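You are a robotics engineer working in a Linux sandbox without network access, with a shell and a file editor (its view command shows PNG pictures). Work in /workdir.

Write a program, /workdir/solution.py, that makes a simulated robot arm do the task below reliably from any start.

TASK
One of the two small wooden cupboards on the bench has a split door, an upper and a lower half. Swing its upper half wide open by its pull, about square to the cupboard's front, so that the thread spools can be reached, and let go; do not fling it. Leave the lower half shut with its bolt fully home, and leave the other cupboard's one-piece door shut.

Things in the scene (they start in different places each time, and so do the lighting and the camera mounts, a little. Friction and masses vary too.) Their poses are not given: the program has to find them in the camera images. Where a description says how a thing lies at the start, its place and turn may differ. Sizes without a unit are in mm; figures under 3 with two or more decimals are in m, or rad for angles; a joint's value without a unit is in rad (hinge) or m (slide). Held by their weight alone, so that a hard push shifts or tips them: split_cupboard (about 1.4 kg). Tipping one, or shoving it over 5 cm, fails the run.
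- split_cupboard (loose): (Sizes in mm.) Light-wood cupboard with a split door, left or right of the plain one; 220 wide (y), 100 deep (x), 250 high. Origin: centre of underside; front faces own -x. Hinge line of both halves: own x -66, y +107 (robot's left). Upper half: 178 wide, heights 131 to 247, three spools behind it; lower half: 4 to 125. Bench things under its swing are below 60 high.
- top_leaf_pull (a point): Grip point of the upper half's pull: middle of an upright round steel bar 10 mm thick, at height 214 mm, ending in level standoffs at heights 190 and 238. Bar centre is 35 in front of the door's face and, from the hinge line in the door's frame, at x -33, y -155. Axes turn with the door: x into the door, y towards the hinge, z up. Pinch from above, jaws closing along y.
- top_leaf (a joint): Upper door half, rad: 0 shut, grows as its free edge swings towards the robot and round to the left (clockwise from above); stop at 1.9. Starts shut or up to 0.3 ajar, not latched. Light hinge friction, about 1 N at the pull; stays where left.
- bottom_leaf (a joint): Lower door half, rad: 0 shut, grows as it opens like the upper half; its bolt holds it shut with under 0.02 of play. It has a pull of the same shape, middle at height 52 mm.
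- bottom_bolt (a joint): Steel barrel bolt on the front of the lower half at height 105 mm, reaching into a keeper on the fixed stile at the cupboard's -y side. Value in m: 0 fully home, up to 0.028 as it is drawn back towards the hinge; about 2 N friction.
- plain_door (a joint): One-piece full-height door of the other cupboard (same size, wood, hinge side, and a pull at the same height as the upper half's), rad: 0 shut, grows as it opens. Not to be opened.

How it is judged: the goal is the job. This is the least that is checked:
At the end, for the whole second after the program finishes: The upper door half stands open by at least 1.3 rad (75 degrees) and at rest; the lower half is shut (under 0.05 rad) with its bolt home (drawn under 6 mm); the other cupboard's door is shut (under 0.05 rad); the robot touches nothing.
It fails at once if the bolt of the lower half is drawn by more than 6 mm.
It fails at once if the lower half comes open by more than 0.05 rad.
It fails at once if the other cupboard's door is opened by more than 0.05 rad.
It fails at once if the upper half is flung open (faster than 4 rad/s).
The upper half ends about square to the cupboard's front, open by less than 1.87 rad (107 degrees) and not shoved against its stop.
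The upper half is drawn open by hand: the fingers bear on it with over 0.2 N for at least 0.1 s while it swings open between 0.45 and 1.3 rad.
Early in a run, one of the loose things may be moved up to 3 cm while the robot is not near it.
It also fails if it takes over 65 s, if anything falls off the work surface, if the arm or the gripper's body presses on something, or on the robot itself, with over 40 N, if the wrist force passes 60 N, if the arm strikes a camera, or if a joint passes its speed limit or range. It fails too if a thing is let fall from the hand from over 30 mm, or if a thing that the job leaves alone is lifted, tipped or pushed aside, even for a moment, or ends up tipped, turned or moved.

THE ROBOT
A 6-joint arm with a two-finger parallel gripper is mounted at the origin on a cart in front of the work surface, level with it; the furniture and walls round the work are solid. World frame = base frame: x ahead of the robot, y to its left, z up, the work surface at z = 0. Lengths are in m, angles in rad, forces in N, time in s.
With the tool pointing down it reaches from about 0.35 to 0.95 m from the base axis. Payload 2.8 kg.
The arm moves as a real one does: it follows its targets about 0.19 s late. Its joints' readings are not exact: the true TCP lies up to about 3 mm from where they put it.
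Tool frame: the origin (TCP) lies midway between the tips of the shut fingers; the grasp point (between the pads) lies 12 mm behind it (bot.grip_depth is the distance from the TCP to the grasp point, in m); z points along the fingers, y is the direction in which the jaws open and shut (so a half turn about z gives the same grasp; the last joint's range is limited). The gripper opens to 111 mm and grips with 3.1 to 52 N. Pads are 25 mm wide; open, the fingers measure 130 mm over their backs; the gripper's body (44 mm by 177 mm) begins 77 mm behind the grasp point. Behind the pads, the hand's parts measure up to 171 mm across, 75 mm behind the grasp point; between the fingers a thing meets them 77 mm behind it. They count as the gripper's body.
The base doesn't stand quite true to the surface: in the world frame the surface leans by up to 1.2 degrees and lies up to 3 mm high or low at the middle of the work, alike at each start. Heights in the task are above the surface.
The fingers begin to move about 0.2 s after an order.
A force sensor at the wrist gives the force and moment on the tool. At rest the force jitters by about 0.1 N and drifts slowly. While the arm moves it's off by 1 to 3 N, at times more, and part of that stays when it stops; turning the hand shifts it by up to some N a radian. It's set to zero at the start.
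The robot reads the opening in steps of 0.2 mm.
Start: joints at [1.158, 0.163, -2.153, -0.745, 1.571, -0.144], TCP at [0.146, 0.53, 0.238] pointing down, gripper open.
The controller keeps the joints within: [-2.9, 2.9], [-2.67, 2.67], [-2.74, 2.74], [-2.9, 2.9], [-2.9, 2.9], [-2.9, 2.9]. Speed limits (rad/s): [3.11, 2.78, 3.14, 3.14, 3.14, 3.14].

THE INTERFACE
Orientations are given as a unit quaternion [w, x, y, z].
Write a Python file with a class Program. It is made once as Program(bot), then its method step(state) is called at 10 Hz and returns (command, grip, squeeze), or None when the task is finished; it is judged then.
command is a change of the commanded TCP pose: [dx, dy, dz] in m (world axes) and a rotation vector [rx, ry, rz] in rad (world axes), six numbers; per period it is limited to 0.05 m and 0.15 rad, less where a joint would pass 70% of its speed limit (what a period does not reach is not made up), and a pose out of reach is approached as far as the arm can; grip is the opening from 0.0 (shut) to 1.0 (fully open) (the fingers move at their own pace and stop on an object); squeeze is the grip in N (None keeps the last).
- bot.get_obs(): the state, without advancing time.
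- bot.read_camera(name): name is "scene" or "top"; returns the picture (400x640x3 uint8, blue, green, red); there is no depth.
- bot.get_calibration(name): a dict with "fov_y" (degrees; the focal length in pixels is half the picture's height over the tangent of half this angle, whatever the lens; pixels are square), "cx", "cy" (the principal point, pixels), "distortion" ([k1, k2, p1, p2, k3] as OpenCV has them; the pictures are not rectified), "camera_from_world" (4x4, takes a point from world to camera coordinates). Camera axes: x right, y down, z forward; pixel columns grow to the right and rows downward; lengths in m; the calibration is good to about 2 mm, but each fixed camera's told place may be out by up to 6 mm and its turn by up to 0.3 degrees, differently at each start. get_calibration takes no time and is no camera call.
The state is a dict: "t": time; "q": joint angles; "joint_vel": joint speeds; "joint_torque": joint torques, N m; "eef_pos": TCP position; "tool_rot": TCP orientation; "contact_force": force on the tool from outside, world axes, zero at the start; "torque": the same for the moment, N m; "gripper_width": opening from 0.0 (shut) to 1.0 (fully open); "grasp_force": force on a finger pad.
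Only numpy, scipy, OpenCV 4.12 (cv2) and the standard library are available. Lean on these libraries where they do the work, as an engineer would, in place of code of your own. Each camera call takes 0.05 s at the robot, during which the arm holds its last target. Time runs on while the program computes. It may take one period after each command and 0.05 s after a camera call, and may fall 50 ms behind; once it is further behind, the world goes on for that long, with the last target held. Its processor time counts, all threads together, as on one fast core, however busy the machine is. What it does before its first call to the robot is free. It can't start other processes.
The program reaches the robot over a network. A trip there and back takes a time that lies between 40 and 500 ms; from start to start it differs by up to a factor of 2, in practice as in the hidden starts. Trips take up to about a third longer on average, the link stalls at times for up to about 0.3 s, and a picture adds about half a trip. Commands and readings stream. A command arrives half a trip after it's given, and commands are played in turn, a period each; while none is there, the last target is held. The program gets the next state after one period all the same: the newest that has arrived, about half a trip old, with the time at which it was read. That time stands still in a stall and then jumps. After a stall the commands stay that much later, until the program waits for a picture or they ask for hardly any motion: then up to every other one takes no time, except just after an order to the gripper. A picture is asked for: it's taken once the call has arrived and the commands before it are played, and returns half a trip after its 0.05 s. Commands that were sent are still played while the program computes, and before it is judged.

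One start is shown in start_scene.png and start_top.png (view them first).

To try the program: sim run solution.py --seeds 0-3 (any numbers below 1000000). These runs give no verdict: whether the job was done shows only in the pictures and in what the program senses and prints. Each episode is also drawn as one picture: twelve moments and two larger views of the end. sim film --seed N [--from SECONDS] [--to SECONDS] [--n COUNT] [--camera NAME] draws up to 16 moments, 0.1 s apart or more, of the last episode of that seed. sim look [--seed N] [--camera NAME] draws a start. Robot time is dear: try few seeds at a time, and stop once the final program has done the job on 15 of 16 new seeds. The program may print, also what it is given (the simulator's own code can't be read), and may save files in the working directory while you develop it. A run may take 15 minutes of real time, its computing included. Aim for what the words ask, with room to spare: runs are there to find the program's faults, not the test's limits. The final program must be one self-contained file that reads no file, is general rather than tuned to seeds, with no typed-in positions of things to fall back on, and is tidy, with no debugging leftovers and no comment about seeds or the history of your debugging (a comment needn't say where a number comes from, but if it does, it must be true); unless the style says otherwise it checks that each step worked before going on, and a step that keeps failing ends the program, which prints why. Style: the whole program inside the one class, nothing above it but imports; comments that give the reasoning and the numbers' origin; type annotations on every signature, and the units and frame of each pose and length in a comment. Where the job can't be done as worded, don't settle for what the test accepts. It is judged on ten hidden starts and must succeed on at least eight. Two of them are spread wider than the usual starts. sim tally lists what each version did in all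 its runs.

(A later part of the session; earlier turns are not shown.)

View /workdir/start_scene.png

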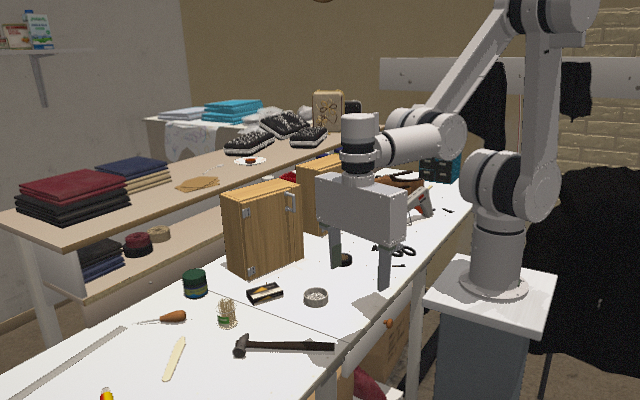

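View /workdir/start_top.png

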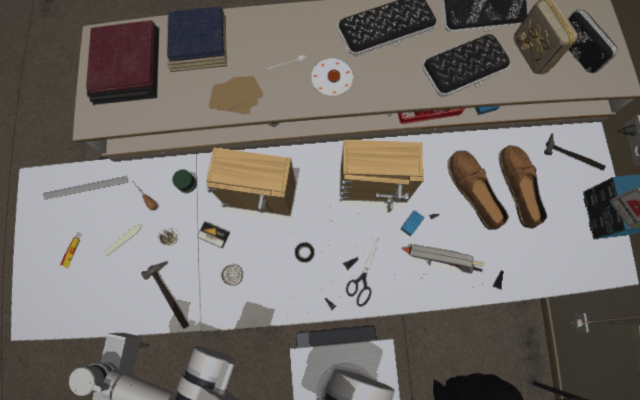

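```bash
cd /workdir; python3 mkdbg.py; cat dbg.py > fault.py; cat >> fault.py <<'E'
Dbg=Program
class Program(Dbg):
    n=0;slipped=False
    def survey(s):
        a=super().survey();s.n+=1
        if s.n==1: s.fit[s.CUPBOARD[s.split]][:2]+=(.02,-.015)
        return a
    def swing(s,a,e):
        if not s.slipped:
            s.slipped=True;yield from super().swing(a,.8);raise RuntimeError('fake slip')
        yield from super().swing(a,e)
E
sim run fault.py --seeds 6; sed -n 1,135p solution.py
```

```text
seed 6: ran (55.2 s, 1.79 s of it while the program computed)
  peaks (forces smoothed over 0.04 s; joint_speed as a share of its limit): {'wrist_N': 7.5, 'joint_speed': 0.33}
  printed:
    2.3 [0.6417 0.1752 0.2084 0.0339] [ 0.6887 -0.1817  0.2716 -0.0021] [0.97 0.97] [30, -25]
    5.8 drift 0.025806975801127882
    At 5.8 s the cupboard has moved by 0.026 m; looking again.
    8.9 [0.6418 0.1753 0.2074 0.035 ] [ 0.6887 -0.1817  0.2714 -0.0025] [0.97 0.98] [30, -25]
    12.4 drift 0.0
    centred [0. 0.]
    end 0.8 gave [-0.4421 -1.5822  0.8249] Fz -2.7 6.1 2.9 lift 0.0
    At 26.2 s fake slip; looking again.
    30.4 [0.6415 0.1764 0.1984 0.8009] [ 0.6886 -0.1812  0.272  -0.0028] [0.99 0.98] [18, -21]
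    33.5 drift 0.0
    centred [-1.8021 -2.62  ]
    end 1.61 gave [-0.1793  0.0116 -0.6461] Fz -6.0 5.6 2.8 lift -0.0
    52.7 [0.6409 0.1765 0.1726 1.574 ] [ 0.6883 -0.1812  0.2717 -0.0025] [0.99 0.98] [17, -23]
    Done: the upper half stands open by 1.57 rad.
    qmax [1.16 0.53 2.47 0.98 1.57 1.87] /workdir/data/r_1799216191.8602.pkl
seed 6 drawn, picture: /workdir/pics/film_24_6.png
1 run
from collections.abc import Callable, Generator, Iterator
from typing import Any

import cv2
import numpy as np
from scipy.optimize import least_squares
from scipy.spatial.transform import Rotation


class Program:
    """Opens the upper half of the split door by its pull.

    A wire model of both cupboards is fitted to the two camera pictures, and the steel of the
    bolt and middle hinges tells which has the split door. The fingers pinch the pull lightly
    from above, centre on it by touch and carry it round the hinge. A last look checks the door.

    Lengths are in m, angles in rad, forces in N, times in s; "world" is the robot's base frame.
    """

    # ---- The cupboards. CARCASS frame: centre of the underside, front towards -x. DOOR frame:
    # on the hinge line at bench level, turning with the upper half (x into it, y to the hinge).
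    CARCASS, DOOR = 0, 1
    SIZE = (0.100, 0.220, 0.250)  # m, from the task, as are the next three
    HINGE = np.array([-0.066, 0.107, 0.0])  # m, CARCASS frame
    PULL = np.array([-0.033, -0.155, 0.214])  # m, DOOR frame: middle of the bar
    DOOR_TOP = 0.247  # m
    # The remaining shapes follow from the task's sizes, with thicknesses and the places of
    # the steel fittings read off camera pictures.
    # Solid wood as (frame, low corner, high corner), m: carcass, stile, lower half, upper half.
    BOXES = ((CARCASS, (-0.050, -0.110, 0.000), (0.050, 0.110, 0.250)),
             (CARCASS, (-0.064, -0.110, 0.000), (-0.049, -0.074, 0.250)),
             (CARCASS, (-0.064, -0.071, 0.004), (-0.052, 0.107, 0.125)),
             (DOOR, (0.002, -0.178, 0.131), (0.014, 0.000, 0.247)))
    # Edges that show well, as (frame, one end, other end), m.
    EDGES = ((CARCASS, (0.050, -0.110, 0.250), (0.050, 0.110, 0.250)),  # top: back
             (CARCASS, (-0.050, 0.110, 0.250), (0.050, 0.110, 0.250)),  # top: left
             (CARCASS, (-0.064, -0.110, 0.250), (0.050, -0.110, 0.250)),  # top: right
             (CARCASS, (-0.064, -0.110, 0.250), (-0.064, -0.074, 0.250)),  # top of the stile
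             (CARCASS, (0.050, 0.110, 0.000), (0.050, 0.110, 0.250)),  # upright: back left
             (CARCASS, (0.050, -0.110, 0.000), (0.050, -0.110, 0.250)),  # upright: back right
             (CARCASS, (-0.064, -0.110, 0.000), (-0.064, -0.110, 0.250)),  # upright: stile
             (CARCASS, (-0.050, 0.110, 0.000), (0.050, 0.110, 0.000)),  # foot: left
             (CARCASS, (-0.064, -0.110, 0.000), (0.050, -0.110, 0.000)),  # foot: right
             (CARCASS, (-0.064, -0.070, 0.004), (-0.064, 0.090, 0.004)),  # foot of the door
             (DOOR, (0.002, -0.145, 0.247), (0.002, -0.010, 0.247)),  # top of the door's face,
             (DOOR, (0.002, -0.180, 0.247), (0.002, -0.164, 0.247)))  # either side of the pull
    # Steel that only the split door has, as (frame, x, y, z), m: the bolt and middle hinges.
    SPLIT_STEEL = np.array([(0, -0.068, y, 0.105) for y in np.linspace(-0.065, -0.005, 9)]
                           + [(0, -0.066, y, 0.097) for y in (0.087, 0.094, 0.101)]
                           + [(1, 0.000, y, 0.160) for y in (-0.020, -0.013, -0.006)])
    # Points (m, CARCASS frame) where both kinds of door are bare, for the wood's colour.
    BARE_WOOD = np.array([(-0.064, y, z) for y in (0.02, 0.04, 0.06) for z in (0.06, 0.12, 0.18)])

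    # ---- The fit is one vector, in the world frame but for the mounts.
    BENCH = slice(0, 3)  # height (m) at MID_REACH ahead of the base, slopes along x and y
    CUPBOARD = (slice(3, 7), slice(7, 11))  # each: x, y (m), yaw, door angle (rad)
    SWING = (6, 10)  # where the two door angles are
    MOUNT = {"top": slice(11, 17), "scene": slice(17, 23)}  # turn (rad), shift (m), camera axes
    FIT_SIZE = 23
    MID_REACH = 0.65  # m
    # One over the expected size of each entry: about half the task's bounds on the bench (3 mm,
    # 1.2 degrees) and on the mounts (0.3 degrees, 6 mm); the cupboards are as good as free.
    PRIOR_WEIGHT = 1.0 / np.array([0.002, 0.01, 0.01] + [10.0] * 8
                                  + ([0.002] * 3 + [0.003] * 3) * 2)
    EDGE_SIGMA = 0.7  # pixels; generous, as neighbouring edge points err together
    MIN_CONTRAST = 10.0  # grey levels, above that of the wood's grain
    MIN_MET = 0.7  # share of edge points on an edge; good fits reach about 0.9 or more
    MIN_LEAD = 10.0  # votes by which the split door must lead; clear views give about 40

    # ---- The hand. A hand pose is the TCP's world x, y, z (m), the slopes along x and y of the
    # plane that the fingers point squarely at, and the heading (rad) of the tool's x axis.
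    # The heading is not wrapped, so the last joint always turns the way that was planned.
    # From LOOKOUT the arm hides the bench's middle from neither camera.
    LOOKOUT = np.array([0.25, 0.27, 0.45, 0.0, 0.0, 0.0])
    PERIOD = 0.1  # s
    FULL_GAP = 0.111  # m, the gripper's full opening
    CLEAR_GAP = 0.050  # m: 20 mm either side of the bar, well over the cameras' error
    BAR = 0.010  # m, thickness of the pull
    SQUEEZE = 3.1  # N, the least there is: ample for 1 N of hinge friction, yet it can slip
    HOVER = 0.09  # m above the grip: the fingertips clear the cupboards by 40 mm
    LEAD_IN = 0.04  # rad of door angle, 6 mm at the pull
    OPEN_ANGLE = 1.61  # rad: square, plus a little for slip at the pads and at the cupboard's foot
    OPEN_ENOUGH = (1.38, 1.78)  # rad, well inside the 1.3 to 1.87 that is asked for
    SWING_TIME = 8.0  # s for the full swing: under 0.35 rad/s at the fastest
    # About 3 N at the pull rocks the cupboard (14 N x 50 mm / 214 mm), so the hand gives way.
    # The grip is stiff and the loop has up to a second's delay, so the gain is kept low.
    GIVE = 0.00016  # m/s per N
    PRESS = 1.5  # N downwards on the pull, as a cupboard that is partly lifted slides easily
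    FORCE_LIMIT = 12.0  # N: over the pads' friction (about 7 N) plus the sensor's error
    LOOKS = 6  # surveys before giving up
    LAST_START = 36.0  # s: a try takes about 25 s, and 65 s are allowed

    def __init__(self, bot: Any) -> None:
        self.bot = bot
        self.cameras = {}  # name: lens matrix, distortion, camera_from_world (m)
        for name in self.MOUNT:
            told = bot.get_calibration(name)
            focal = 200.0 / np.tan(np.radians(told["fov_y"]) / 2)  # pictures are 400 high
            lens = np.array([[focal, 0.0, told["cx"]], [0.0, focal, told["cy"]], [0.0, 0.0, 1.0]])
            self.cameras[name] = (lens, np.array(told["distortion"], float),
                                  np.array(told["camera_from_world"], float))
        self.colour, self.lit_wood, self.saturation = {}, {}, {}
        # A point about every 8 mm of edge: frames, places, places one step on (m, own frame).
        samples = []
        for frame, start, end in self.EDGES:
            length = np.linalg.norm(np.subtract(end, start))
            chain = np.linspace(start, end, round(length / 0.008) + 1)
            samples += [(frame, here, ahead) for here, ahead in zip(chain[1:-1], chain[2:])]
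        self.edge_points = tuple(np.array(column) for column in zip(*samples))
        self.fit = None  # the last good survey
        self.split = 0  # which of its cupboards has the split door
        self.state = {}
        self.pose = np.zeros(6)  # hand pose last commanded
        self.gap = self.FULL_GAP  # m, opening last commanded
        self.force_zero = np.zeros(3)  # N, world: the sensor's reading with the hand free
        self.script = self.run()

    def step(self, state: dict) -> tuple | None:
        """Advance the script by one period."""
        self.state = state
        return next(self.script, None)

    # ------------------------------------------------------------------ geometry

    @staticmethod
    def turn_z(angle: float) -> np.ndarray:
        """Rotation matrix of a turn by `angle` (rad) about z."""
        c, s = np.cos(angle), np.sin(angle)
        return np.array([[c, -s, 0.0], [s, c, 0.0], [0.0, 0.0, 1.0]])

    def frames(self, fit: np.ndarray, which: int) -> list[tuple[np.ndarray, np.ndarray]]:
        """World (rotation, origin in m) of one cupboard's CARCASS and DOOR frames."""
        height, slope_x, slope_y = fit[self.BENCH]
        x, y, yaw, swing = fit[self.CUPBOARD[which]]
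        lean = cv2.Rodrigues(np.array([slope_y, -slope_x, 0.0]))[0]
```

```bash
cd /workdir; sim run solution.py --seeds 100-107 | tee log4
```

```text
seed 100: ran (30.07 s, 0.71 s of it while the program computed)
  peaks (forces smoothed over 0.04 s; joint_speed as a share of its limit): {'wrist_N': 6.5, 'joint_speed': 0.35}
  printed:
    Done: the upper half stands open by 1.53 rad.
seed 101: ran (29.48 s, 0.67 s of it while the program computed)
  peaks (forces smoothed over 0.04 s; joint_speed as a share of its limit): {'wrist_N': 6.36, 'joint_speed': 0.24}
  printed:
    Done: the upper half stands open by 1.57 rad.
seed 102: ran (28.56 s, 0.78 s of it while the program computed)
  peaks (forces smoothed over 0.04 s; joint_speed as a share of its limit): {'wrist_N': 5.83, 'joint_speed': 0.36}
  printed:
    Done: the upper half stands open by 1.48 rad.
seed 103: ran (29.59 s, 0.82 s of it while the program computed)
  peaks (forces smoothed over 0.04 s; joint_speed as a share of its limit): {'wrist_N': 6.37, 'joint_speed': 0.23}
  printed:
    Done: the upper half stands open by 1.60 rad.
seed 104: ran (30.68 s, 0.71 s of it while the program computed)
  peaks (forces smoothed over 0.04 s; joint_speed as a share of its limit): {'wrist_N': 6.95, 'joint_speed': 0.36}
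  printed:
    Done: the upper half stands open by 1.55 rad.
seed 105: ran (29.06 s, 0.7 s of it while the program computed)
  peaks (forces smoothed over 0.04 s; joint_speed as a share of its limit): {'wrist_N': 6.46, 'joint_speed': 0.33}
  printed:
    Done: the upper half stands open by 1.58 rad.
seed 106: ran (30.53 s, 0.74 s of it while the program computed)
  peaks (forces smoothed over 0.04 s; joint_speed as a share of its limit): {'wrist_N': 6.11, 'joint_speed': 0.28}
  printed:
    Done: the upper half stands open by 1.54 rad.
seed 107: ran (27.73 s, 0.7 s of it while the program computed)
  peaks (forces smoothed over 0.04 s; joint_speed as a share of its limit): {'wrist_N': 6.63, 'joint_speed': 0.33}
  printed:
    Done: the upper half stands open by 1.53 rad.
seed 100 drawn, picture: /workdir/pics/film_32_100.png
seed 101 drawn, picture: /workdir/pics/film_32_101.png
seed 102 drawn, picture: /workdir/pics/film_32_102.png
seed 103 drawn, picture: /workdir/pics/film_32_103.png
seed 104 drawn, picture: /workdir/pics/film_32_104.png
seed 105 drawn, picture: /workdir/pics/film_32_105.png
seed 106 drawn, picture: /workdir/pics/film_32_106.png
seed 107 drawn, picture: /workdir/pics/film_32_107.png
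8 run
```

```bash
cd /workdir; cat > ends.py <<'E'
import cv2,glob,sys,numpy as np
r=[]
for s in range(int(sys.argv[1]),int(sys.argv[1])+8):
    im=cv2.imread(sorted(glob.glob(f'pics/film_*_{s}.png'))[-1]);b=im[675:]
    t=np.hstack([b[110:330,150:470],b[130:350,760:1020]]);t=cv2.resize(t,None,fx=1.5,fy=1.5,interpolation=cv2.INTER_CUBIC);cv2.putText(t,str(s),(5,25),0,.8,(0,255,255),2);r.append(t)
cv2.imwrite('m.png',np.vstack([np.hstack(r[i:i+2]) for i in(0,2,4,6)]))
E
python3 ends.py 100
```

View /workdir/m.png

View /workdir/pics/film_32_102.png

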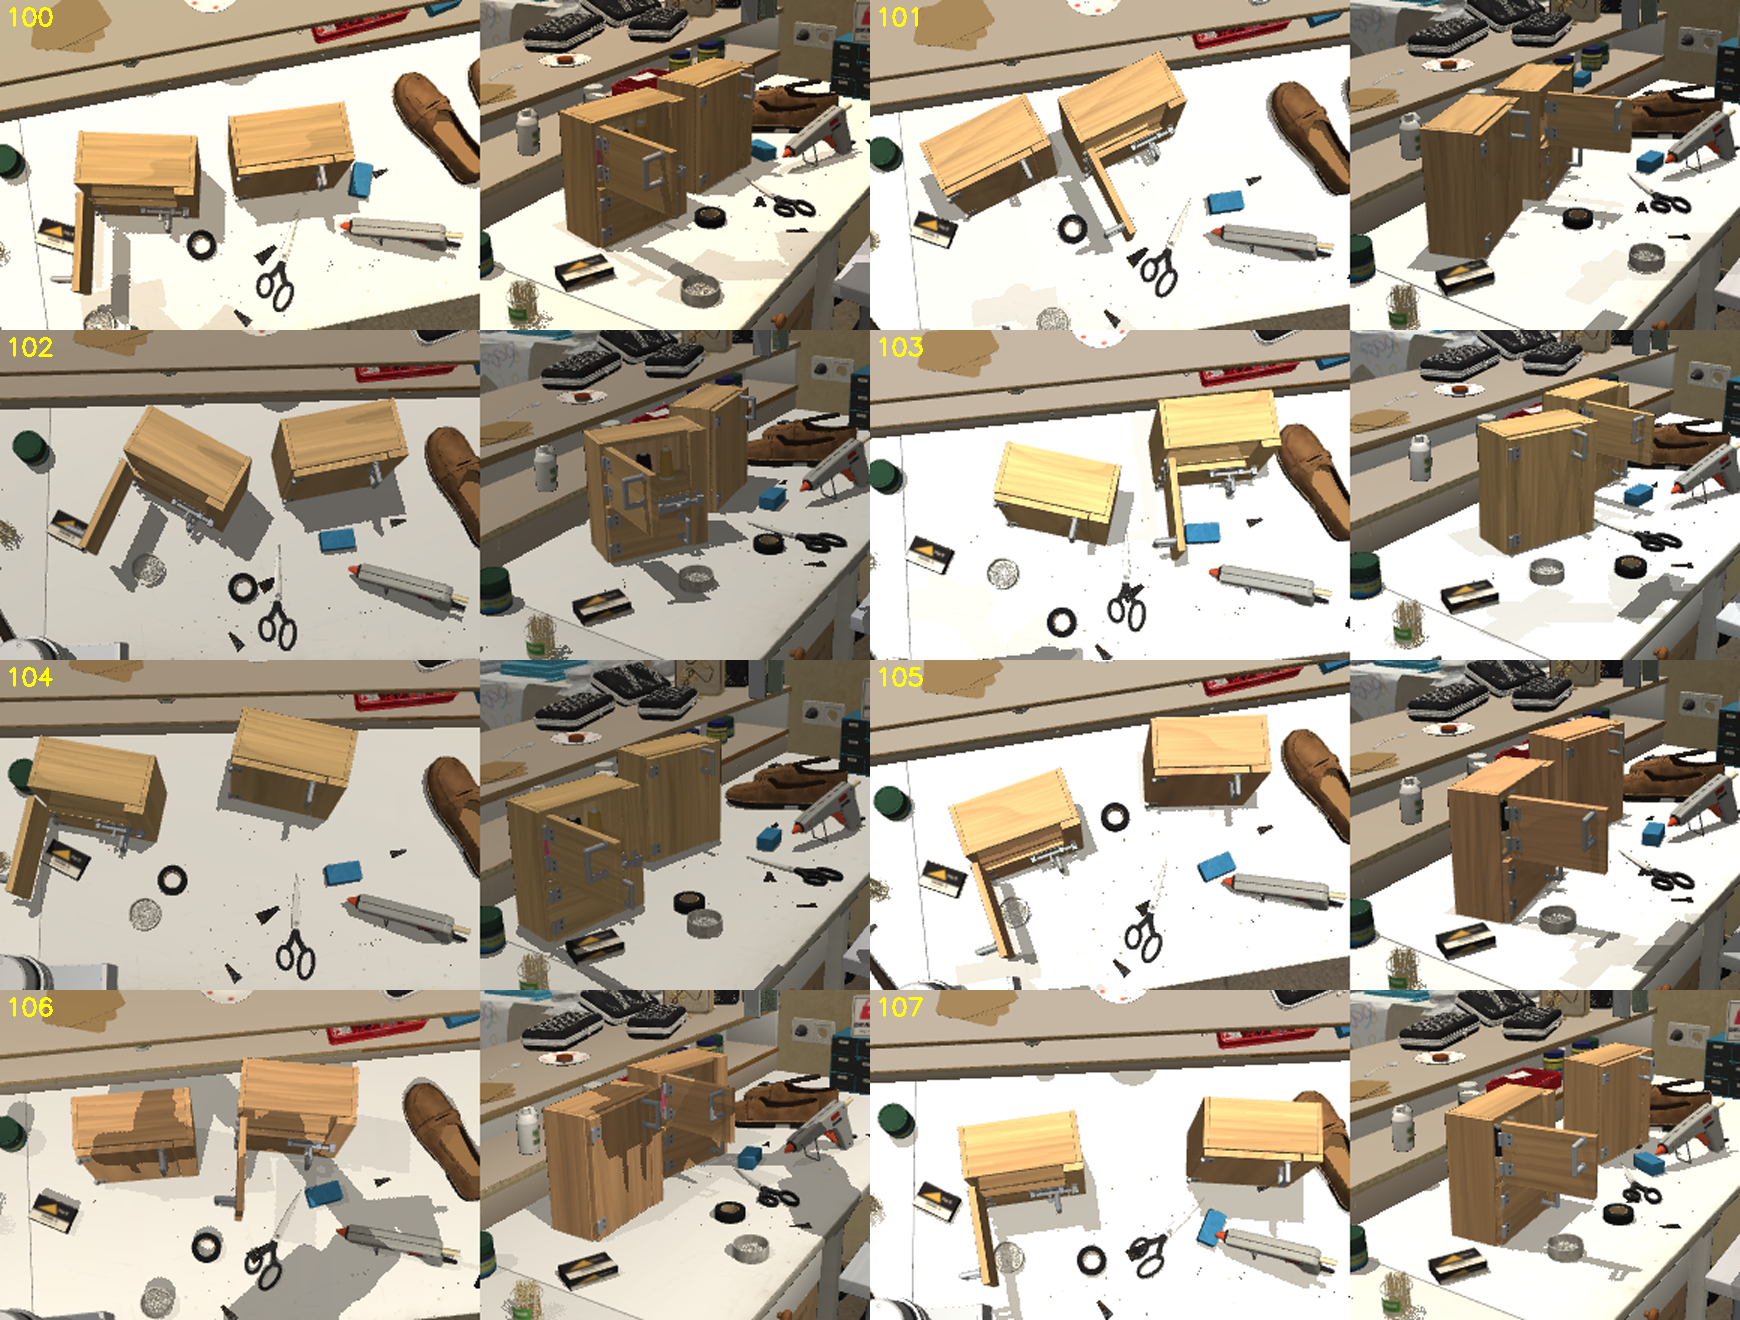

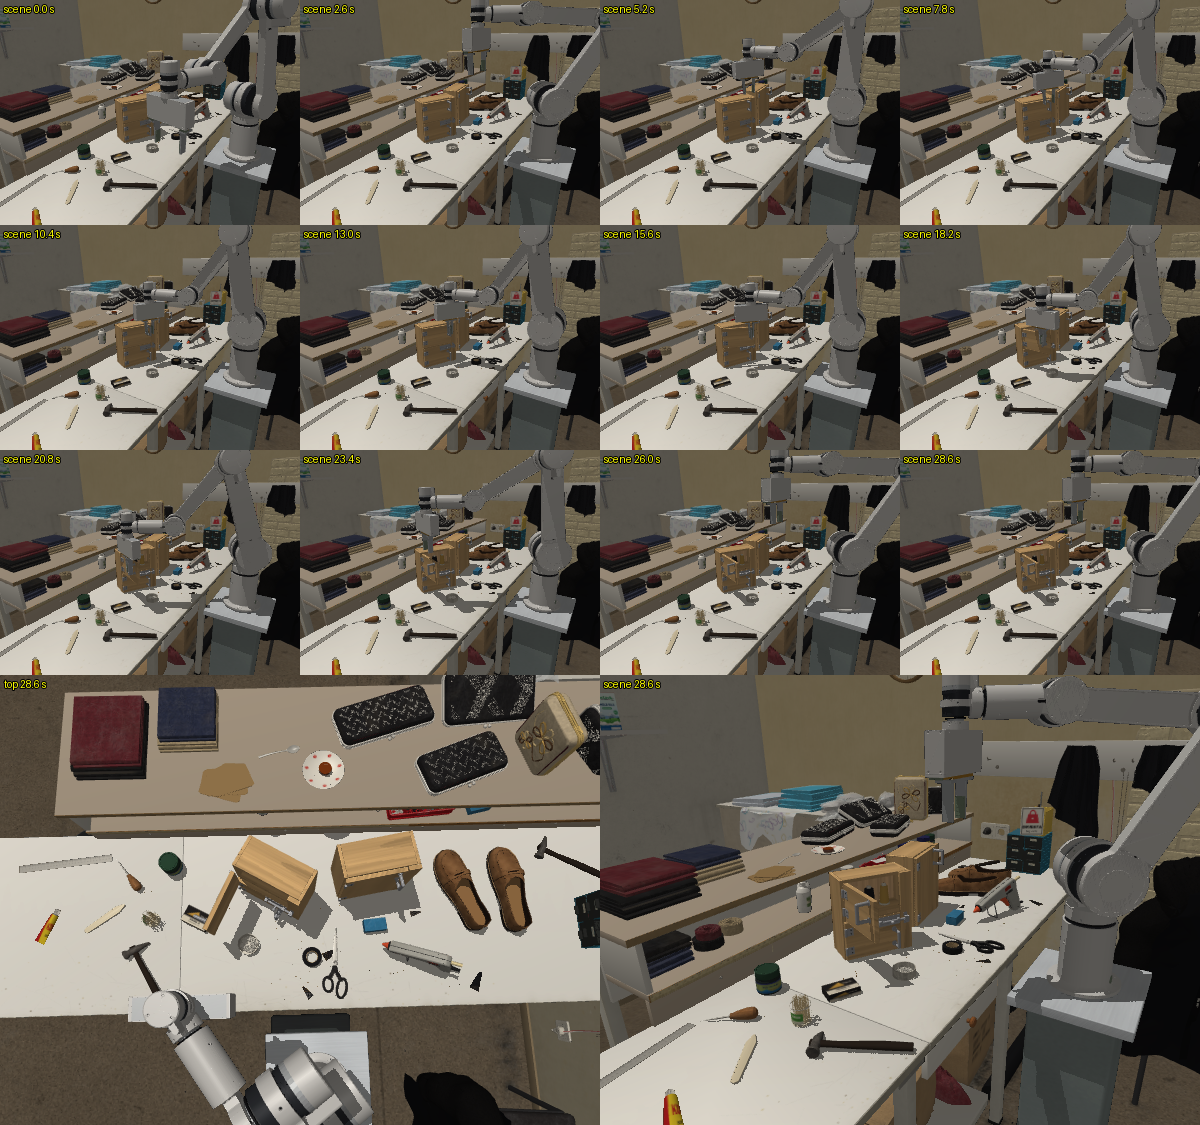

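```bash
cd /workdir; sim run solution.py --seeds 108-115 | tee log5; python3 ends.py 108
python3 - <<'E'
import subprocess,cv2,glob,numpy as np
r=[]
for s in range(100,116):
    f=subprocess.run(f'sim look --seed {s} --camera top',shell=True,capture_output=True,text=True).stdout.split()[-1]
    a=cv2.imread(f);b=cv2.imread(sorted(glob.glob(f'pics/film_*_{s}.png'))[-1])[675:,:600]
    np.savez(f'data/se{s}.npz',a=a,b=b)
print(a.shape,b.shape)
E
```

View /workdir/m.png

```text
seed 108: ran (28.89 s, 0.86 s of it while the program computed)
  peaks (forces smoothed over 0.04 s; joint_speed as a share of its limit): {'wrist_N': 7.28, 'joint_speed': 0.36}
  printed:
    Done: the upper half stands open by 1.56 rad.
seed 109: ran (31.21 s, 1.03 s of it while the program computed)
  peaks (forces smoothed over 0.04 s; joint_speed as a share of its limit): {'wrist_N': 6.57, 'joint_speed': 0.28}
  printed:
    Done: the upper half stands open by 1.56 rad.
seed 110: ran (28.82 s, 0.65 s of it while the program computed)
  peaks (forces smoothed over 0.04 s; joint_speed as a share of its limit): {'wrist_N': 6.54, 'joint_speed': 0.26}
  printed:
    Done: the upper half stands open by 1.63 rad.
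seed 111: ran (28.29 s, 0.91 s of it while the program computed)
  peaks (forces smoothed over 0.04 s; joint_speed as a share of its limit): {'wrist_N': 6.08, 'joint_speed': 0.32}
  printed:
    Done: the upper half stands open by 1.53 rad.
seed 112: ran (29.83 s, 1.07 s of it while the program computed)
  peaks (forces smoothed over 0.04 s; joint_speed as a share of its limit): {'wrist_N': 6.42, 'joint_speed': 0.35}
  printed:
    Done: the upper half stands open by 1.56 rad.
seed 113: ran (29.17 s, 0.78 s of it while the program computed)
  peaks (forces smoothed over 0.04 s; joint_speed as a share of its limit): {'wrist_N': 6.32, 'joint_speed': 0.34}
  printed:
    Done: the upper half stands open by 1.52 rad.
seed 114: ran (29.04 s, 0.84 s of it while the program computed)
  peaks (forces smoothed over 0.04 s; joint_speed as a share of its limit): {'wrist_N': 5.32, 'joint_speed': 0.23}
  printed:
    Done: the upper half stands open by 1.59 rad.
seed 115: ran (30.4 s, 0.97 s of it while the program computed)
  peaks (forces smoothed over 0.04 s; joint_speed as a share of its limit): {'wrist_N': 5.47, 'joint_speed': 0.27}
  printed:
    Done: the upper half stands open by 1.57 rad.
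seed 108 drawn, picture: /workdir/pics/film_40_108.png
seed 109 drawn, picture: /workdir/pics/film_40_109.png
seed 110 drawn, picture: /workdir/pics/film_40_110.png
seed 111 drawn, picture: /workdir/pics/film_40_111.png
seed 112 drawn, picture: /workdir/pics/film_40_112.png
seed 113 drawn, picture: /workdir/pics/film_40_113.png
seed 114 drawn, picture: /workdir/pics/film_40_114.png
seed 115 drawn, picture: /workdir/pics/film_40_115.png
8 run
(400, 640, 3) (450, 600, 3)
```

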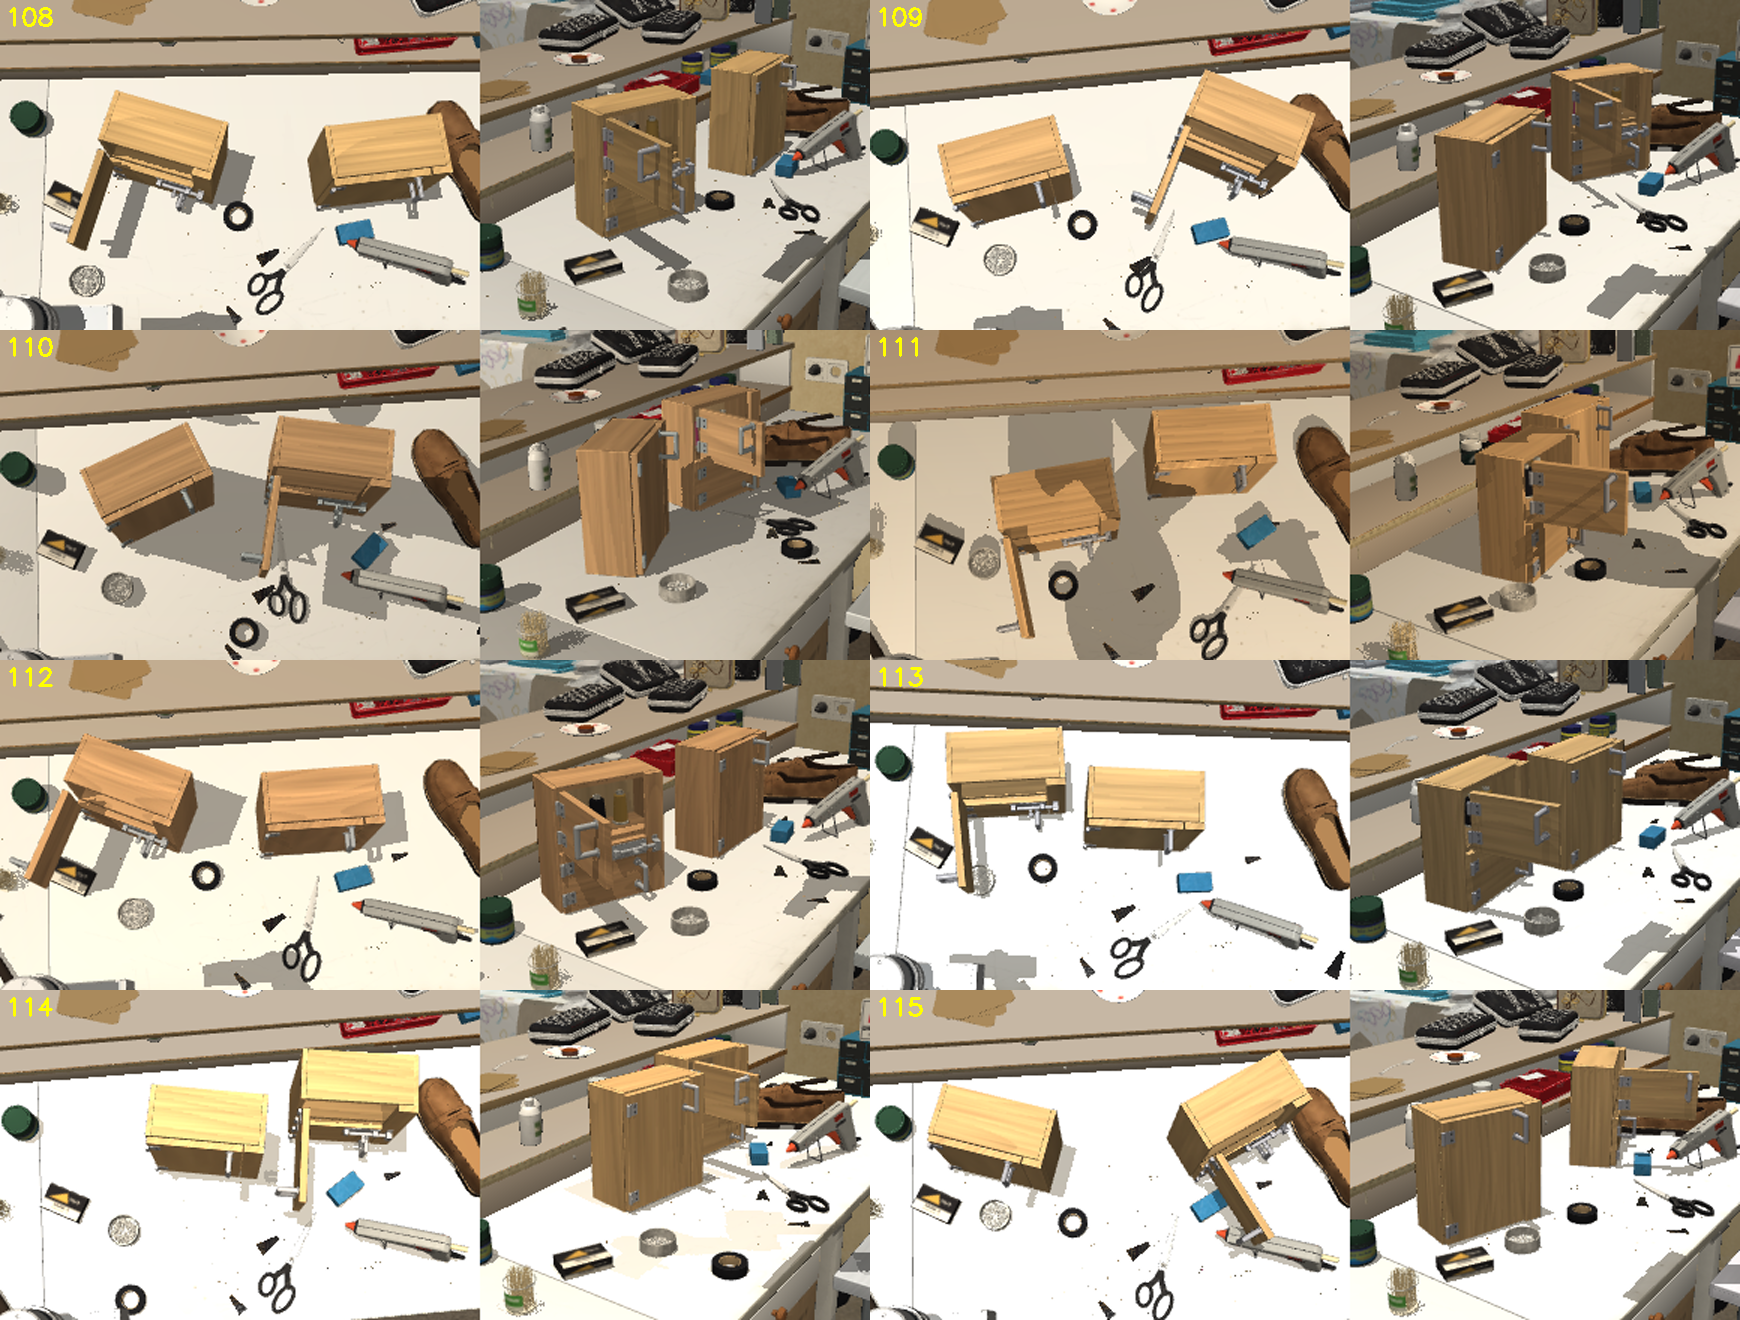

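```bash
cd /workdir; python3 - <<'E'
import cv2,numpy as np
f=200/np.tan(np.radians(47.837)/2);K=np.array([[f,0,321.117],[0,f,198.255],[0,0,1]]);K2=np.array([[f*1.125,0,299.5],[0,f*1.125,224.5],[0,0,1]])
m=cv2.initUndistortRectifyMap(K,np.array([-.123,0,0,0,0]),None,K2,(600,450),cv2.CV_32FC1);r=[]
for s in range(100,116):
    d=np.load(f'data/se{s}.npz');a=cv2.remap(d['a'],*m,cv2.INTER_LINEAR);b=d['b']
    a,b=[cv2.cvtColor(x,cv2.COLOR_BGR2GRAY).astype(np.float32) for x in(a,b)];a*=220/np.percentile(a,85);b*=220/np.percentile(b,85)
    t=np.clip(cv2.merge([b,b,a]),0,255).astype(np.uint8)[125:315,155:475];t=cv2.resize(t,None,fx=1.5,fy=1.5,interpolation=cv2.INTER_CUBIC);cv2.putText(t,str(s),(5,25),0,.8,(0,255,255),2);r.append(t)
cv2.imwrite('m.png',np.vstack([np.hstack(r[i:i+4]) for i in(0,4,8,12)]))
E
sim tally; sed -n '/def take_pictures/,/def find_tops/p;/def end_angle/,$p' solution.py
```

View /workdir/m.png

```text
version 1, cap.py: 4 runs, on seeds 0-3; peak wrist force 0 N, highest fall 0 mm, largest shift of a thing to be left alone 0 mm
version 2, cap.py: 8 runs, on seeds 0-7; peak wrist force 1 N, highest fall 0 mm, largest shift of a thing to be left alone 0 mm
version 3, proto.py: 3 runs, on seeds 0-1,3; peak wrist force 8 N, highest fall 0 mm, largest shift of a thing to be left alone 0 mm
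version 4, dbg.py: 4 runs, on seeds 0-3; peak wrist force 8 N, highest fall 0 mm, largest shift of a thing to be left alone 0 mm
version 5, dbg.py: 4 runs, on seeds 0,3,5,7; peak wrist force 9 N, highest fall 0 mm, largest shift of a thing to be left alone 0 mm
version 6, fault.py: 1 runs, on seeds 6; peak wrist force 8 N, highest fall 0 mm, largest shift of a thing to be left alone 0 mm
version 7, solution.py as it stands: 16 runs, on seeds 100-115; peak wrist force 7 N, highest fall 0 mm, largest shift of a thing to be left alone 0 mm
    def take_pictures(self) -> None:
        """Read both cameras and keep, for each, the three images that the fit works on."""
        # World points (m) across the bench, most of which is bare and white.
        bench = np.mgrid[0.4:0.7:16j, -0.5:0.5:32j, 0:0:1j].reshape(3, -1).T
        for camera in self.cameras:
            picture = self.bot.read_camera(camera).astype(np.float32)
            # Scale the bench to a fixed grey, which takes out the light's colour and strength.
            patches = self.sample(picture, self.project(np.zeros(self.FIT_SIZE), camera, bench))
            picture *= 210.0 / np.maximum(np.percentile(patches, 75, axis=0), 1.0)
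            blue, green, red = cv2.split(cv2.GaussianBlur(picture, (0, 0), 0.5))
            # Edges: brightness and two colour differences; the latter ignore grey shadows.
            self.colour[camera] = cv2.merge([(blue + green + red) / 3, red - blue, red - green])
            # Lit wood is both bright and orange, unlike the bench, the shelf or shaded sides.
            self.lit_wood[camera] = np.sqrt(np.maximum(red - blue, 0.0) * green)
            # Saturation tells wood from steel in light and in shade alike.
            self.saturation[camera] = (red - blue) / (red + blue + 10.0)

    def find_tops(self) -> np.ndarray:
    def end_angle(self) -> float:
        """Where to stop (rad): OPEN_ANGLE, or up to 0.14 less if the other cupboard is close."""
        # Outline (m, DOOR frame) of the opened fingers round the pull, on their leading side.
        outline = np.array([self.PULL + (-0.0125, y, 0.0) for y in np.linspace(-0.035, 0.035, 8)])
        rot, origin = self.frames(self.fit, 1 - self.split)[self.CARCASS]
        half_size = np.array(self.SIZE[:2]) / 2
        fit = self.fit.copy()
        for angle in np.linspace(self.OPEN_ANGLE, self.OPEN_ANGLE - 0.14, 8):
            fit[self.SWING[self.split]] = angle
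            local = (self.to_world(fit, self.split, self.DOOR, outline) - origin) @ rot
            # Keep 30 mm from its carcass, which allows for the 14 mm of door and stile.
            if np.linalg.norm(np.maximum(abs(local[:, :2]) - half_size, 0.0), axis=1).min() > 0.03:
                break
        return float(angle)

    def grip_offset(self, start: float, end: float) -> np.ndarray:
        """What to add to `pull_pose` to keep the joints in range between two door angles (rad)."""
        path = np.array([self.pull_pose(angle) for angle in np.linspace(start, end, 20)])
        radius = np.hypot(path[:, 0], path[:, 1])
        # The arm's plane passes 79 mm beside the base axis, and its wrist lies 219 mm nearer the
        # base than the TCP and level with the shoulder when the TCP is 66 mm up (all fitted to
        # the robot's readings). The elbow's range keeps wrist and shoulder 166 mm apart; so near
        # the base the bar is gripped higher, by up to 20 mm, aiming for 180 mm.
        ahead = np.sqrt(radius ** 2 - 0.079 ** 2) - 0.219
        lowest = 0.066 + np.sqrt(np.maximum(0.180 ** 2 - ahead ** 2, 0.0))
        lift = np.clip((lowest - path[:, 2]).max(), 0.0, 0.02)
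        # The last joint's angle is the first joint's less the heading. Of the grips half a turn
        # apart, take the one that keeps it furthest from its limits.
        last_joint = np.arctan2(path[:, 1], path[:, 0]) - np.arcsin(0.079 / radius) - path[:, 5]
        flip = min((0.0, np.pi), key=lambda turn: np.abs(last_joint - turn).max())
        return np.array([0.0, 0.0, lift, 0.0, 0.0, flip])

    def zero_force(self) -> Iterator[tuple]:
        """Take the sensor's mean reading at rest as its zero."""
        readings = []
        for _ in range(3):
            yield self.command(self.pose)
            readings.append(self.state["contact_force"])
        self.force_zero = np.mean(readings, 0)

    def pinch(self) -> Iterator[tuple]:
        """Close on the bar, centring on it by touch so as not to shove the cupboard."""
        yield from self.zero_force()
        jaw_axis = self.orientation(self.pose).apply([0.0, 1.0, 0.0])
        # Each pad closes in at 4 mm/s from 10 mm off, about the most the cameras can be out.
        for step in range(45):
            self.gap = max(self.BAR + 0.02 - 0.0008 * step, 0.0)
            yield self.command(self.pose)
            push, slack = self.force() @ jaw_axis, self.opening() - self.BAR
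            if slack <= 0.001:
                break
            if abs(push) > 0.8:  # N, well over the sensor's 0.1 N of jitter at rest
                # One pad touched first: the bar lies half the slack away, the way it pushes.
                shift = np.sign(push) * slack / 2 * jaw_axis
                yield from self.travel(self.pose + np.r_[shift, np.zeros(3)], 0.01)
                break
        self.gap = 0.0
        if not (yield from self.hold_until(self.holding, 2.0)):
            raise RuntimeError(f"the fingers missed the pull (gap {self.opening():.3f} m)")

    def holding(self) -> bool:
        """Whether the pads press on something as thick as the bar."""
        pressing = self.state["grasp_force"] > self.SQUEEZE / 2
        return pressing and abs(self.opening() - self.BAR) < 0.003

    def swing(self, start: float, end: float) -> Iterator[tuple]:
        """Carry the pull round the hinge from door angle `start` to `end` (rad)."""
        offset = self.pose - self.pull_pose(start)
        sweep = end - start
        progress = self.ease(self.SWING_TIME * np.sqrt(abs(sweep) / self.OPEN_ANGLE))
        for angle in start + sweep * progress:
            force = self.force()
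            if np.linalg.norm(force) > self.FORCE_LIMIT:
                raise RuntimeError("the door resists")
            if self.opening() < self.BAR / 2:
                raise RuntimeError("the pull slipped out of the fingers")
            # Give way up, down and along the door, the ways in which the hinge cannot.
            forward = self.orientation(self.pose).apply([1.0, 0.0, 0.0])
            strain = force - forward * (force @ forward) - (0.0, 0.0, self.PRESS)
            offset[:3] += self.GIVE * self.PERIOD * strain
            yield self.command(self.pull_pose(angle) + offset)
        yield from self.hold_until(lambda: np.abs(self.state["joint_vel"]).max() < 0.015, 1.5)

    def open_door(self, angle: float) -> Iterator[tuple]:
        """One try at the door, which stands at `angle` (rad); ends with the hand on the pull."""
        end = self.end_angle()
        offset = self.grip_offset(angle, end)
        # A joint sticks when it reverses, and the hand then sags by some mm. So come down a
        # little nearer the door and back up to the bar, which reverses them before the grip.
        beside = self.pull_pose(angle - self.LEAD_IN) + offset
        self.gap = self.CLEAR_GAP
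        yield from self.move(beside + (0.0, 0.0, self.HOVER, 0.0, 0.0, 0.0), 0.25)
        drift = self.drift()
        if drift > 0.005:
            raise RuntimeError(f"the cupboard has moved by {drift:.3f} m")
        yield from self.zero_force()
        yield from self.travel(beside, 0.05, guarded=True)
        yield from self.move(self.pull_pose(angle) + offset, 0.015)
        yield from self.pinch()
        yield from self.swing(angle, end)

    def withdraw(self) -> Iterator[tuple]:
        """If the hand is down by the door, let go and rise straight up, clear of it."""
        if self.fit is None:
            return
        rise = self.pull_pose(0.0)[2] + self.HOVER - self.pose[2]
        if rise > 0.01:
            self.gap = self.CLEAR_GAP
            if not (yield from self.hold_until(lambda: self.opening() > self.gap - 0.005, 3.0)):
                raise RuntimeError("the fingers did not open")
            yield from self.travel(self.pose + (0.0, 0.0, rise + 0.02, 0.0, 0.0, 0.0), 0.1)

    def run(self) -> Iterator[tuple]:
        """Look, pull and look again, until the door is seen open or the tries are spent."""
        self.pose = self.measured_pose()
        try:
            for look in range(1, self.LOOKS + 1):
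                yield from self.move(self.LOOKOUT, 0.25)
                may_try = look < self.LOOKS and self.state["t"] < self.LAST_START
                try:
                    angle = self.survey()
                    if self.OPEN_ENOUGH[0] < angle < self.OPEN_ENOUGH[1]:
                        print(f"Done: the upper half stands open by {angle:.2f} rad.")
                        return
                    if not may_try:
                        raise RuntimeError(f"the upper half stands at {angle:.2f} rad")
                    yield from self.open_door(angle)
                except RuntimeError as fault:
                    if not may_try:
                        raise
                    print(f"At {self.state['t']:.1f} s {fault}; looking again.")
                yield from self.withdraw()
        except RuntimeError as fault:
            print(f"Gave up at {self.state['t']:.1f} s: {fault}.")
```

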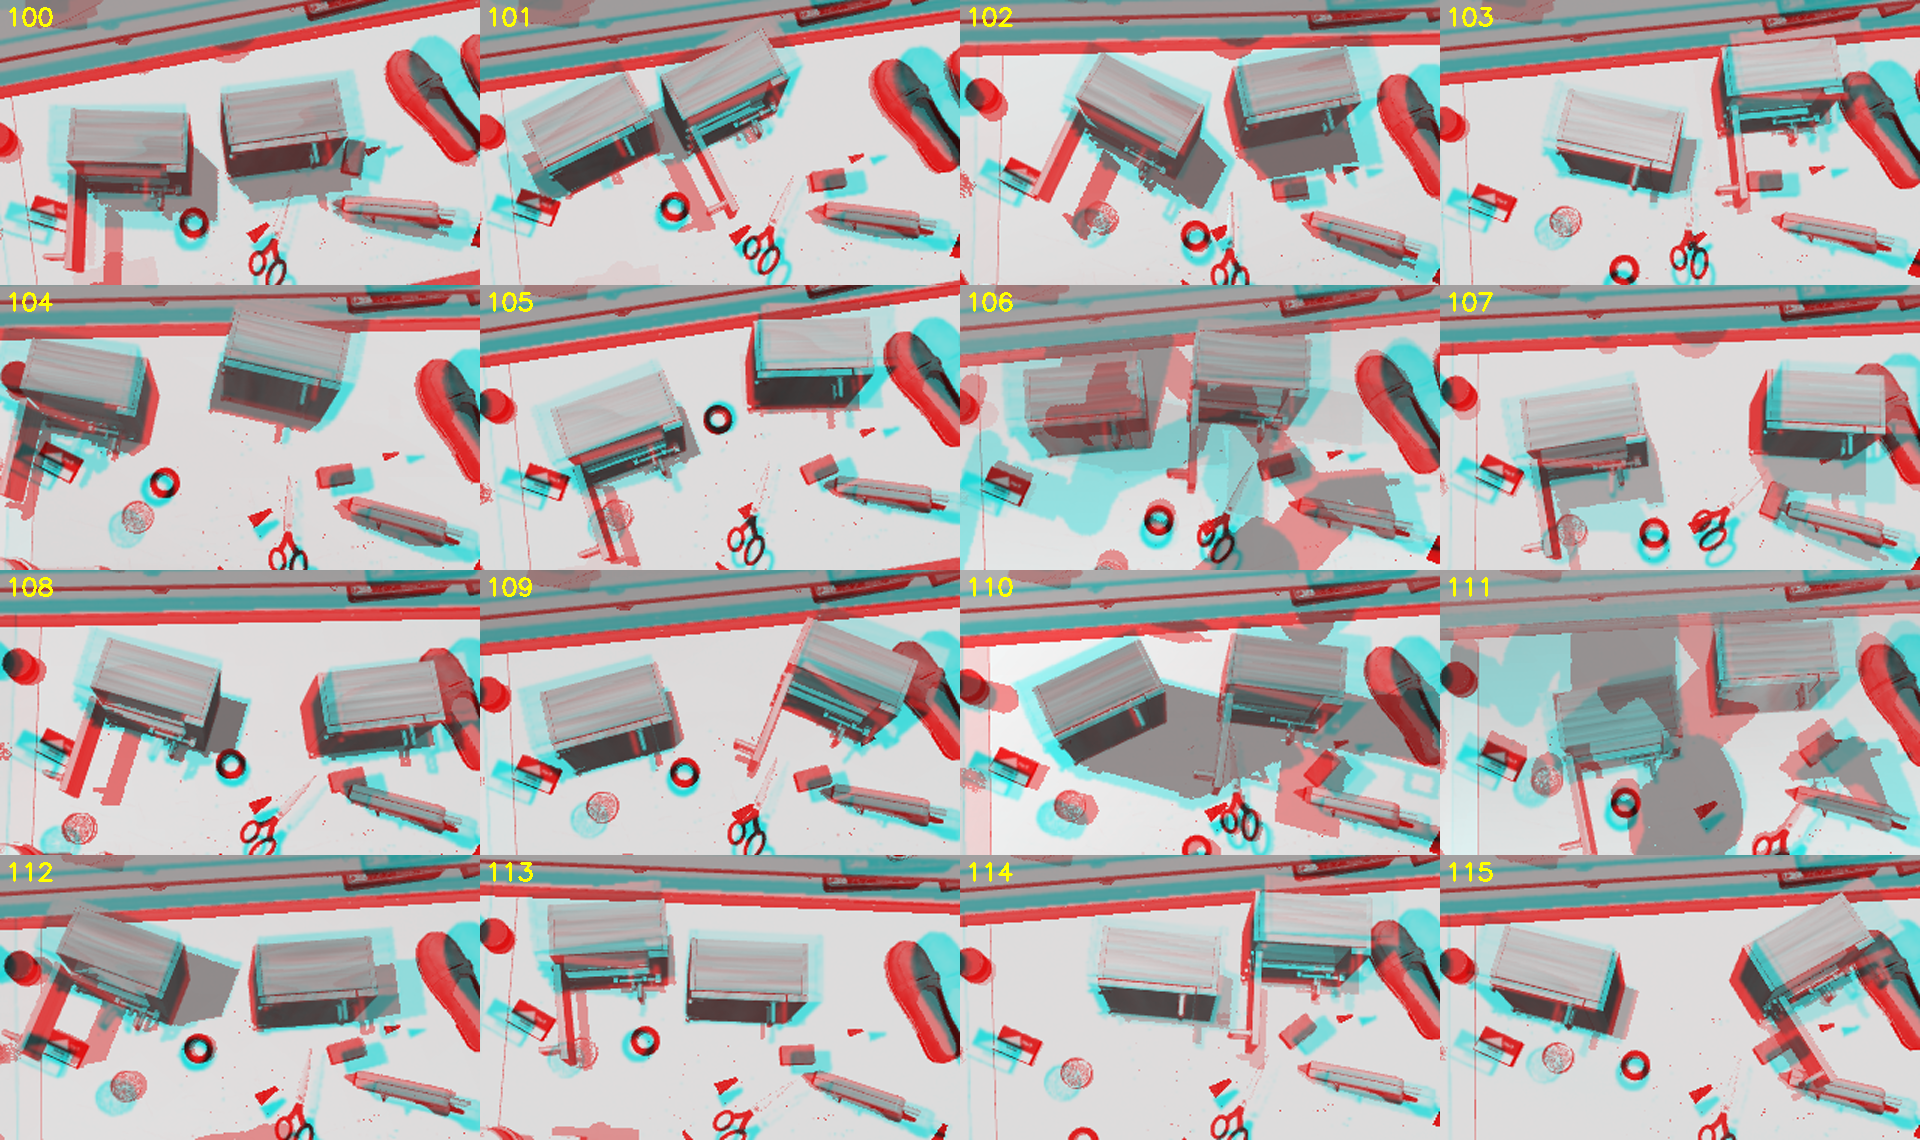

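```bash
cd /workdir; python3 - <<'E'
import cv2,numpy as np
f=200/np.tan(np.radians(47.837)/2);K=np.array([[f,0,321.117],[0,f,198.255],[0,0,1]]);K2=np.array([[f,0,299.5],[0,f,224.5],[0,0,1]])
m=cv2.initUndistortRectifyMap(K,np.array([-.123,0,0,0,0]),None,K2,(600,450),cv2.CV_32FC1);r=[];S=cv2.SIFT_create()
for s in range(100,116):
    d=np.load(f'data/se{s}.npz');a,b=[cv2.cvtColor(x,cv2.COLOR_BGR2GRAY) for x in(cv2.remap(d['a'],*m,cv2.INTER_LINEAR),d['b'])]
    (ka,da),(kb,db)=S.detectAndCompute(a,None),S.detectAndCompute(b,None);M=cv2.BFMatcher(crossCheck=True).match(da,db)
    A=cv2.estimateAffinePartial2D(np.float32([ka[x.queryIdx].pt for x in M]),np.float32([kb[x.trainIdx].pt for x in M]),ransacReprojThreshold=1.5)[0]
    a=cv2.warpAffine(a,A,(600,450)).astype(np.float32);b=b.astype(np.float32);a*=220/np.percentile(a,85);b*=220/np.percentile(b,85)
    t=np.clip(cv2.merge([b,b,a]),0,255).astype(np.uint8)[125:315,155:475];t=cv2.resize(t,None,fx=1.5,fy=1.5,interpolation=cv2.INTER_CUBIC);cv2.putText(t,str(s),(5,25),0,.8,(0,255,255),2);r.append(t)
cv2.imwrite('m.png',np.vstack([np.hstack(r[i:i+4]) for i in(0,4,8,12)]))
E
```

View /workdir/m.png

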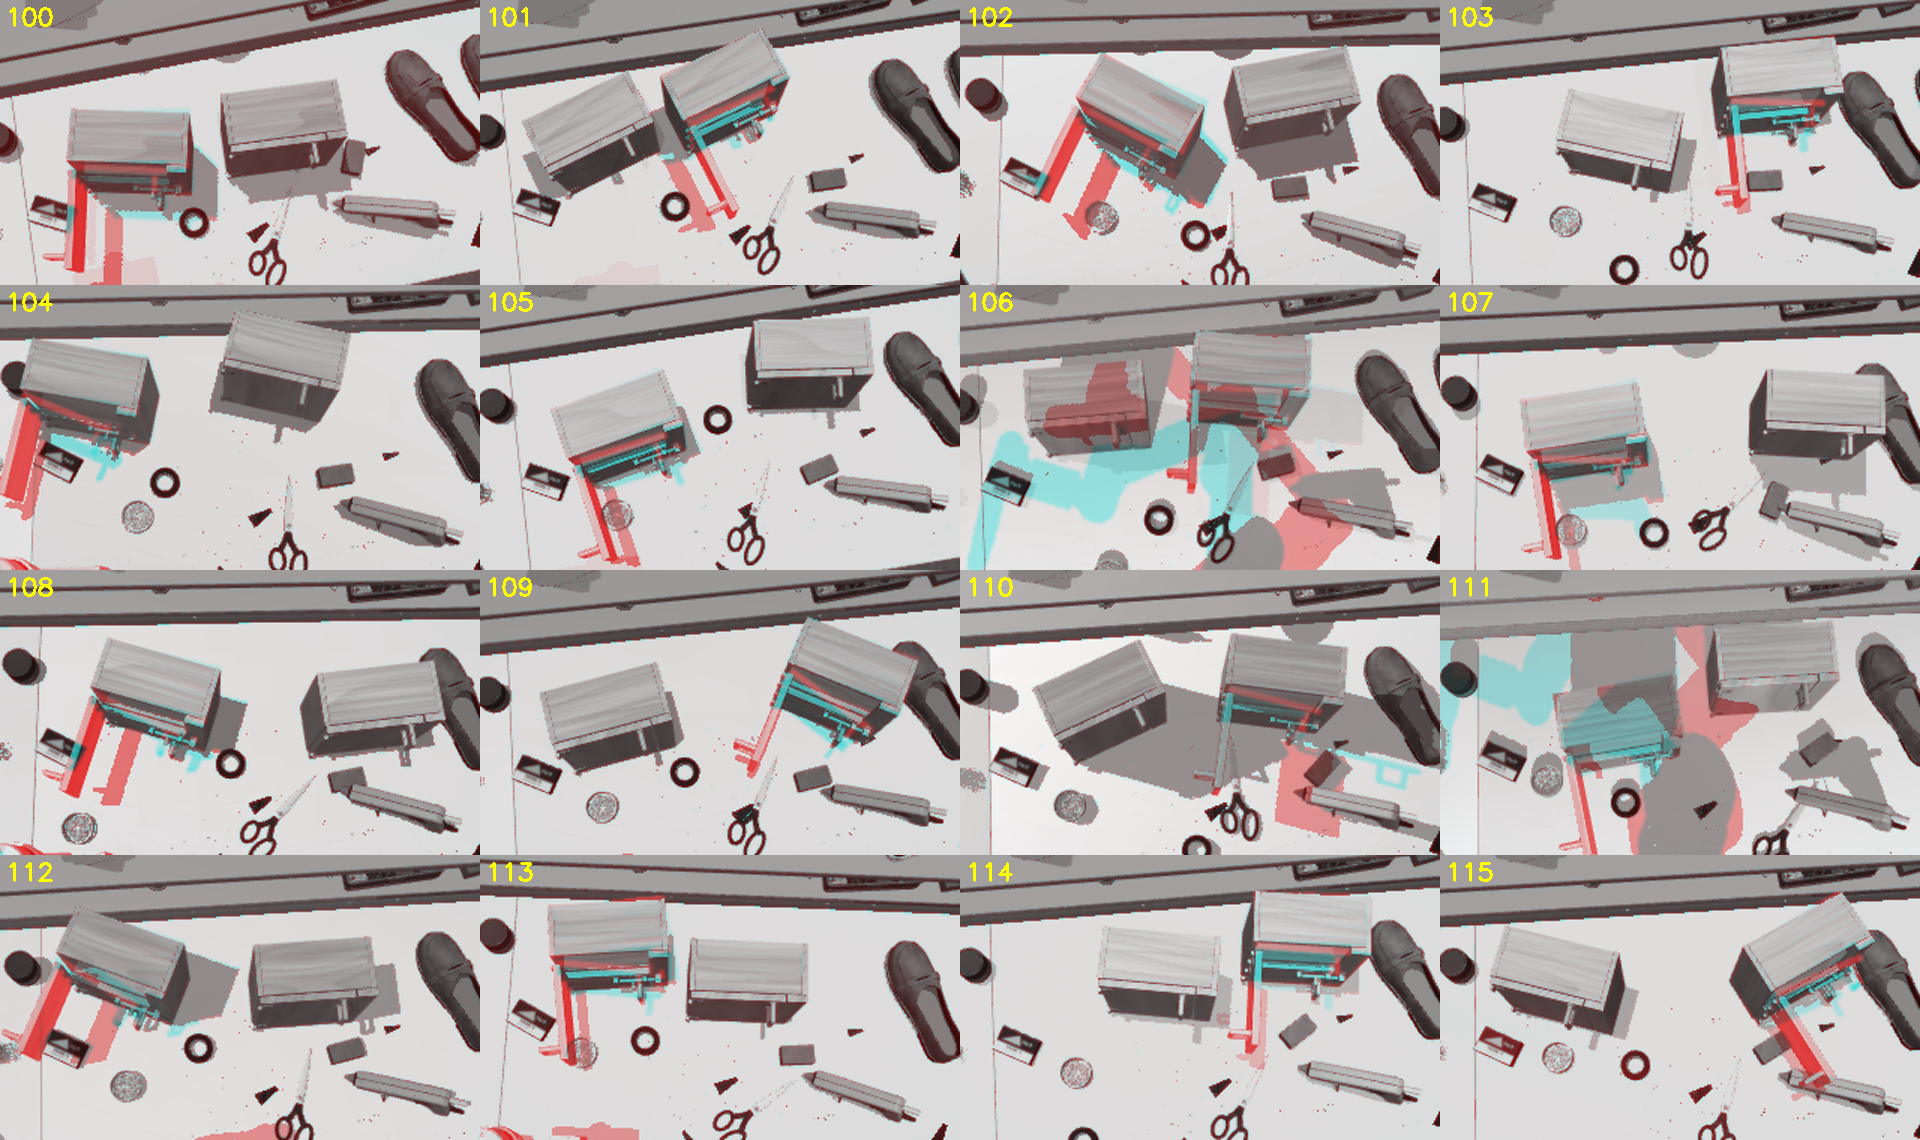

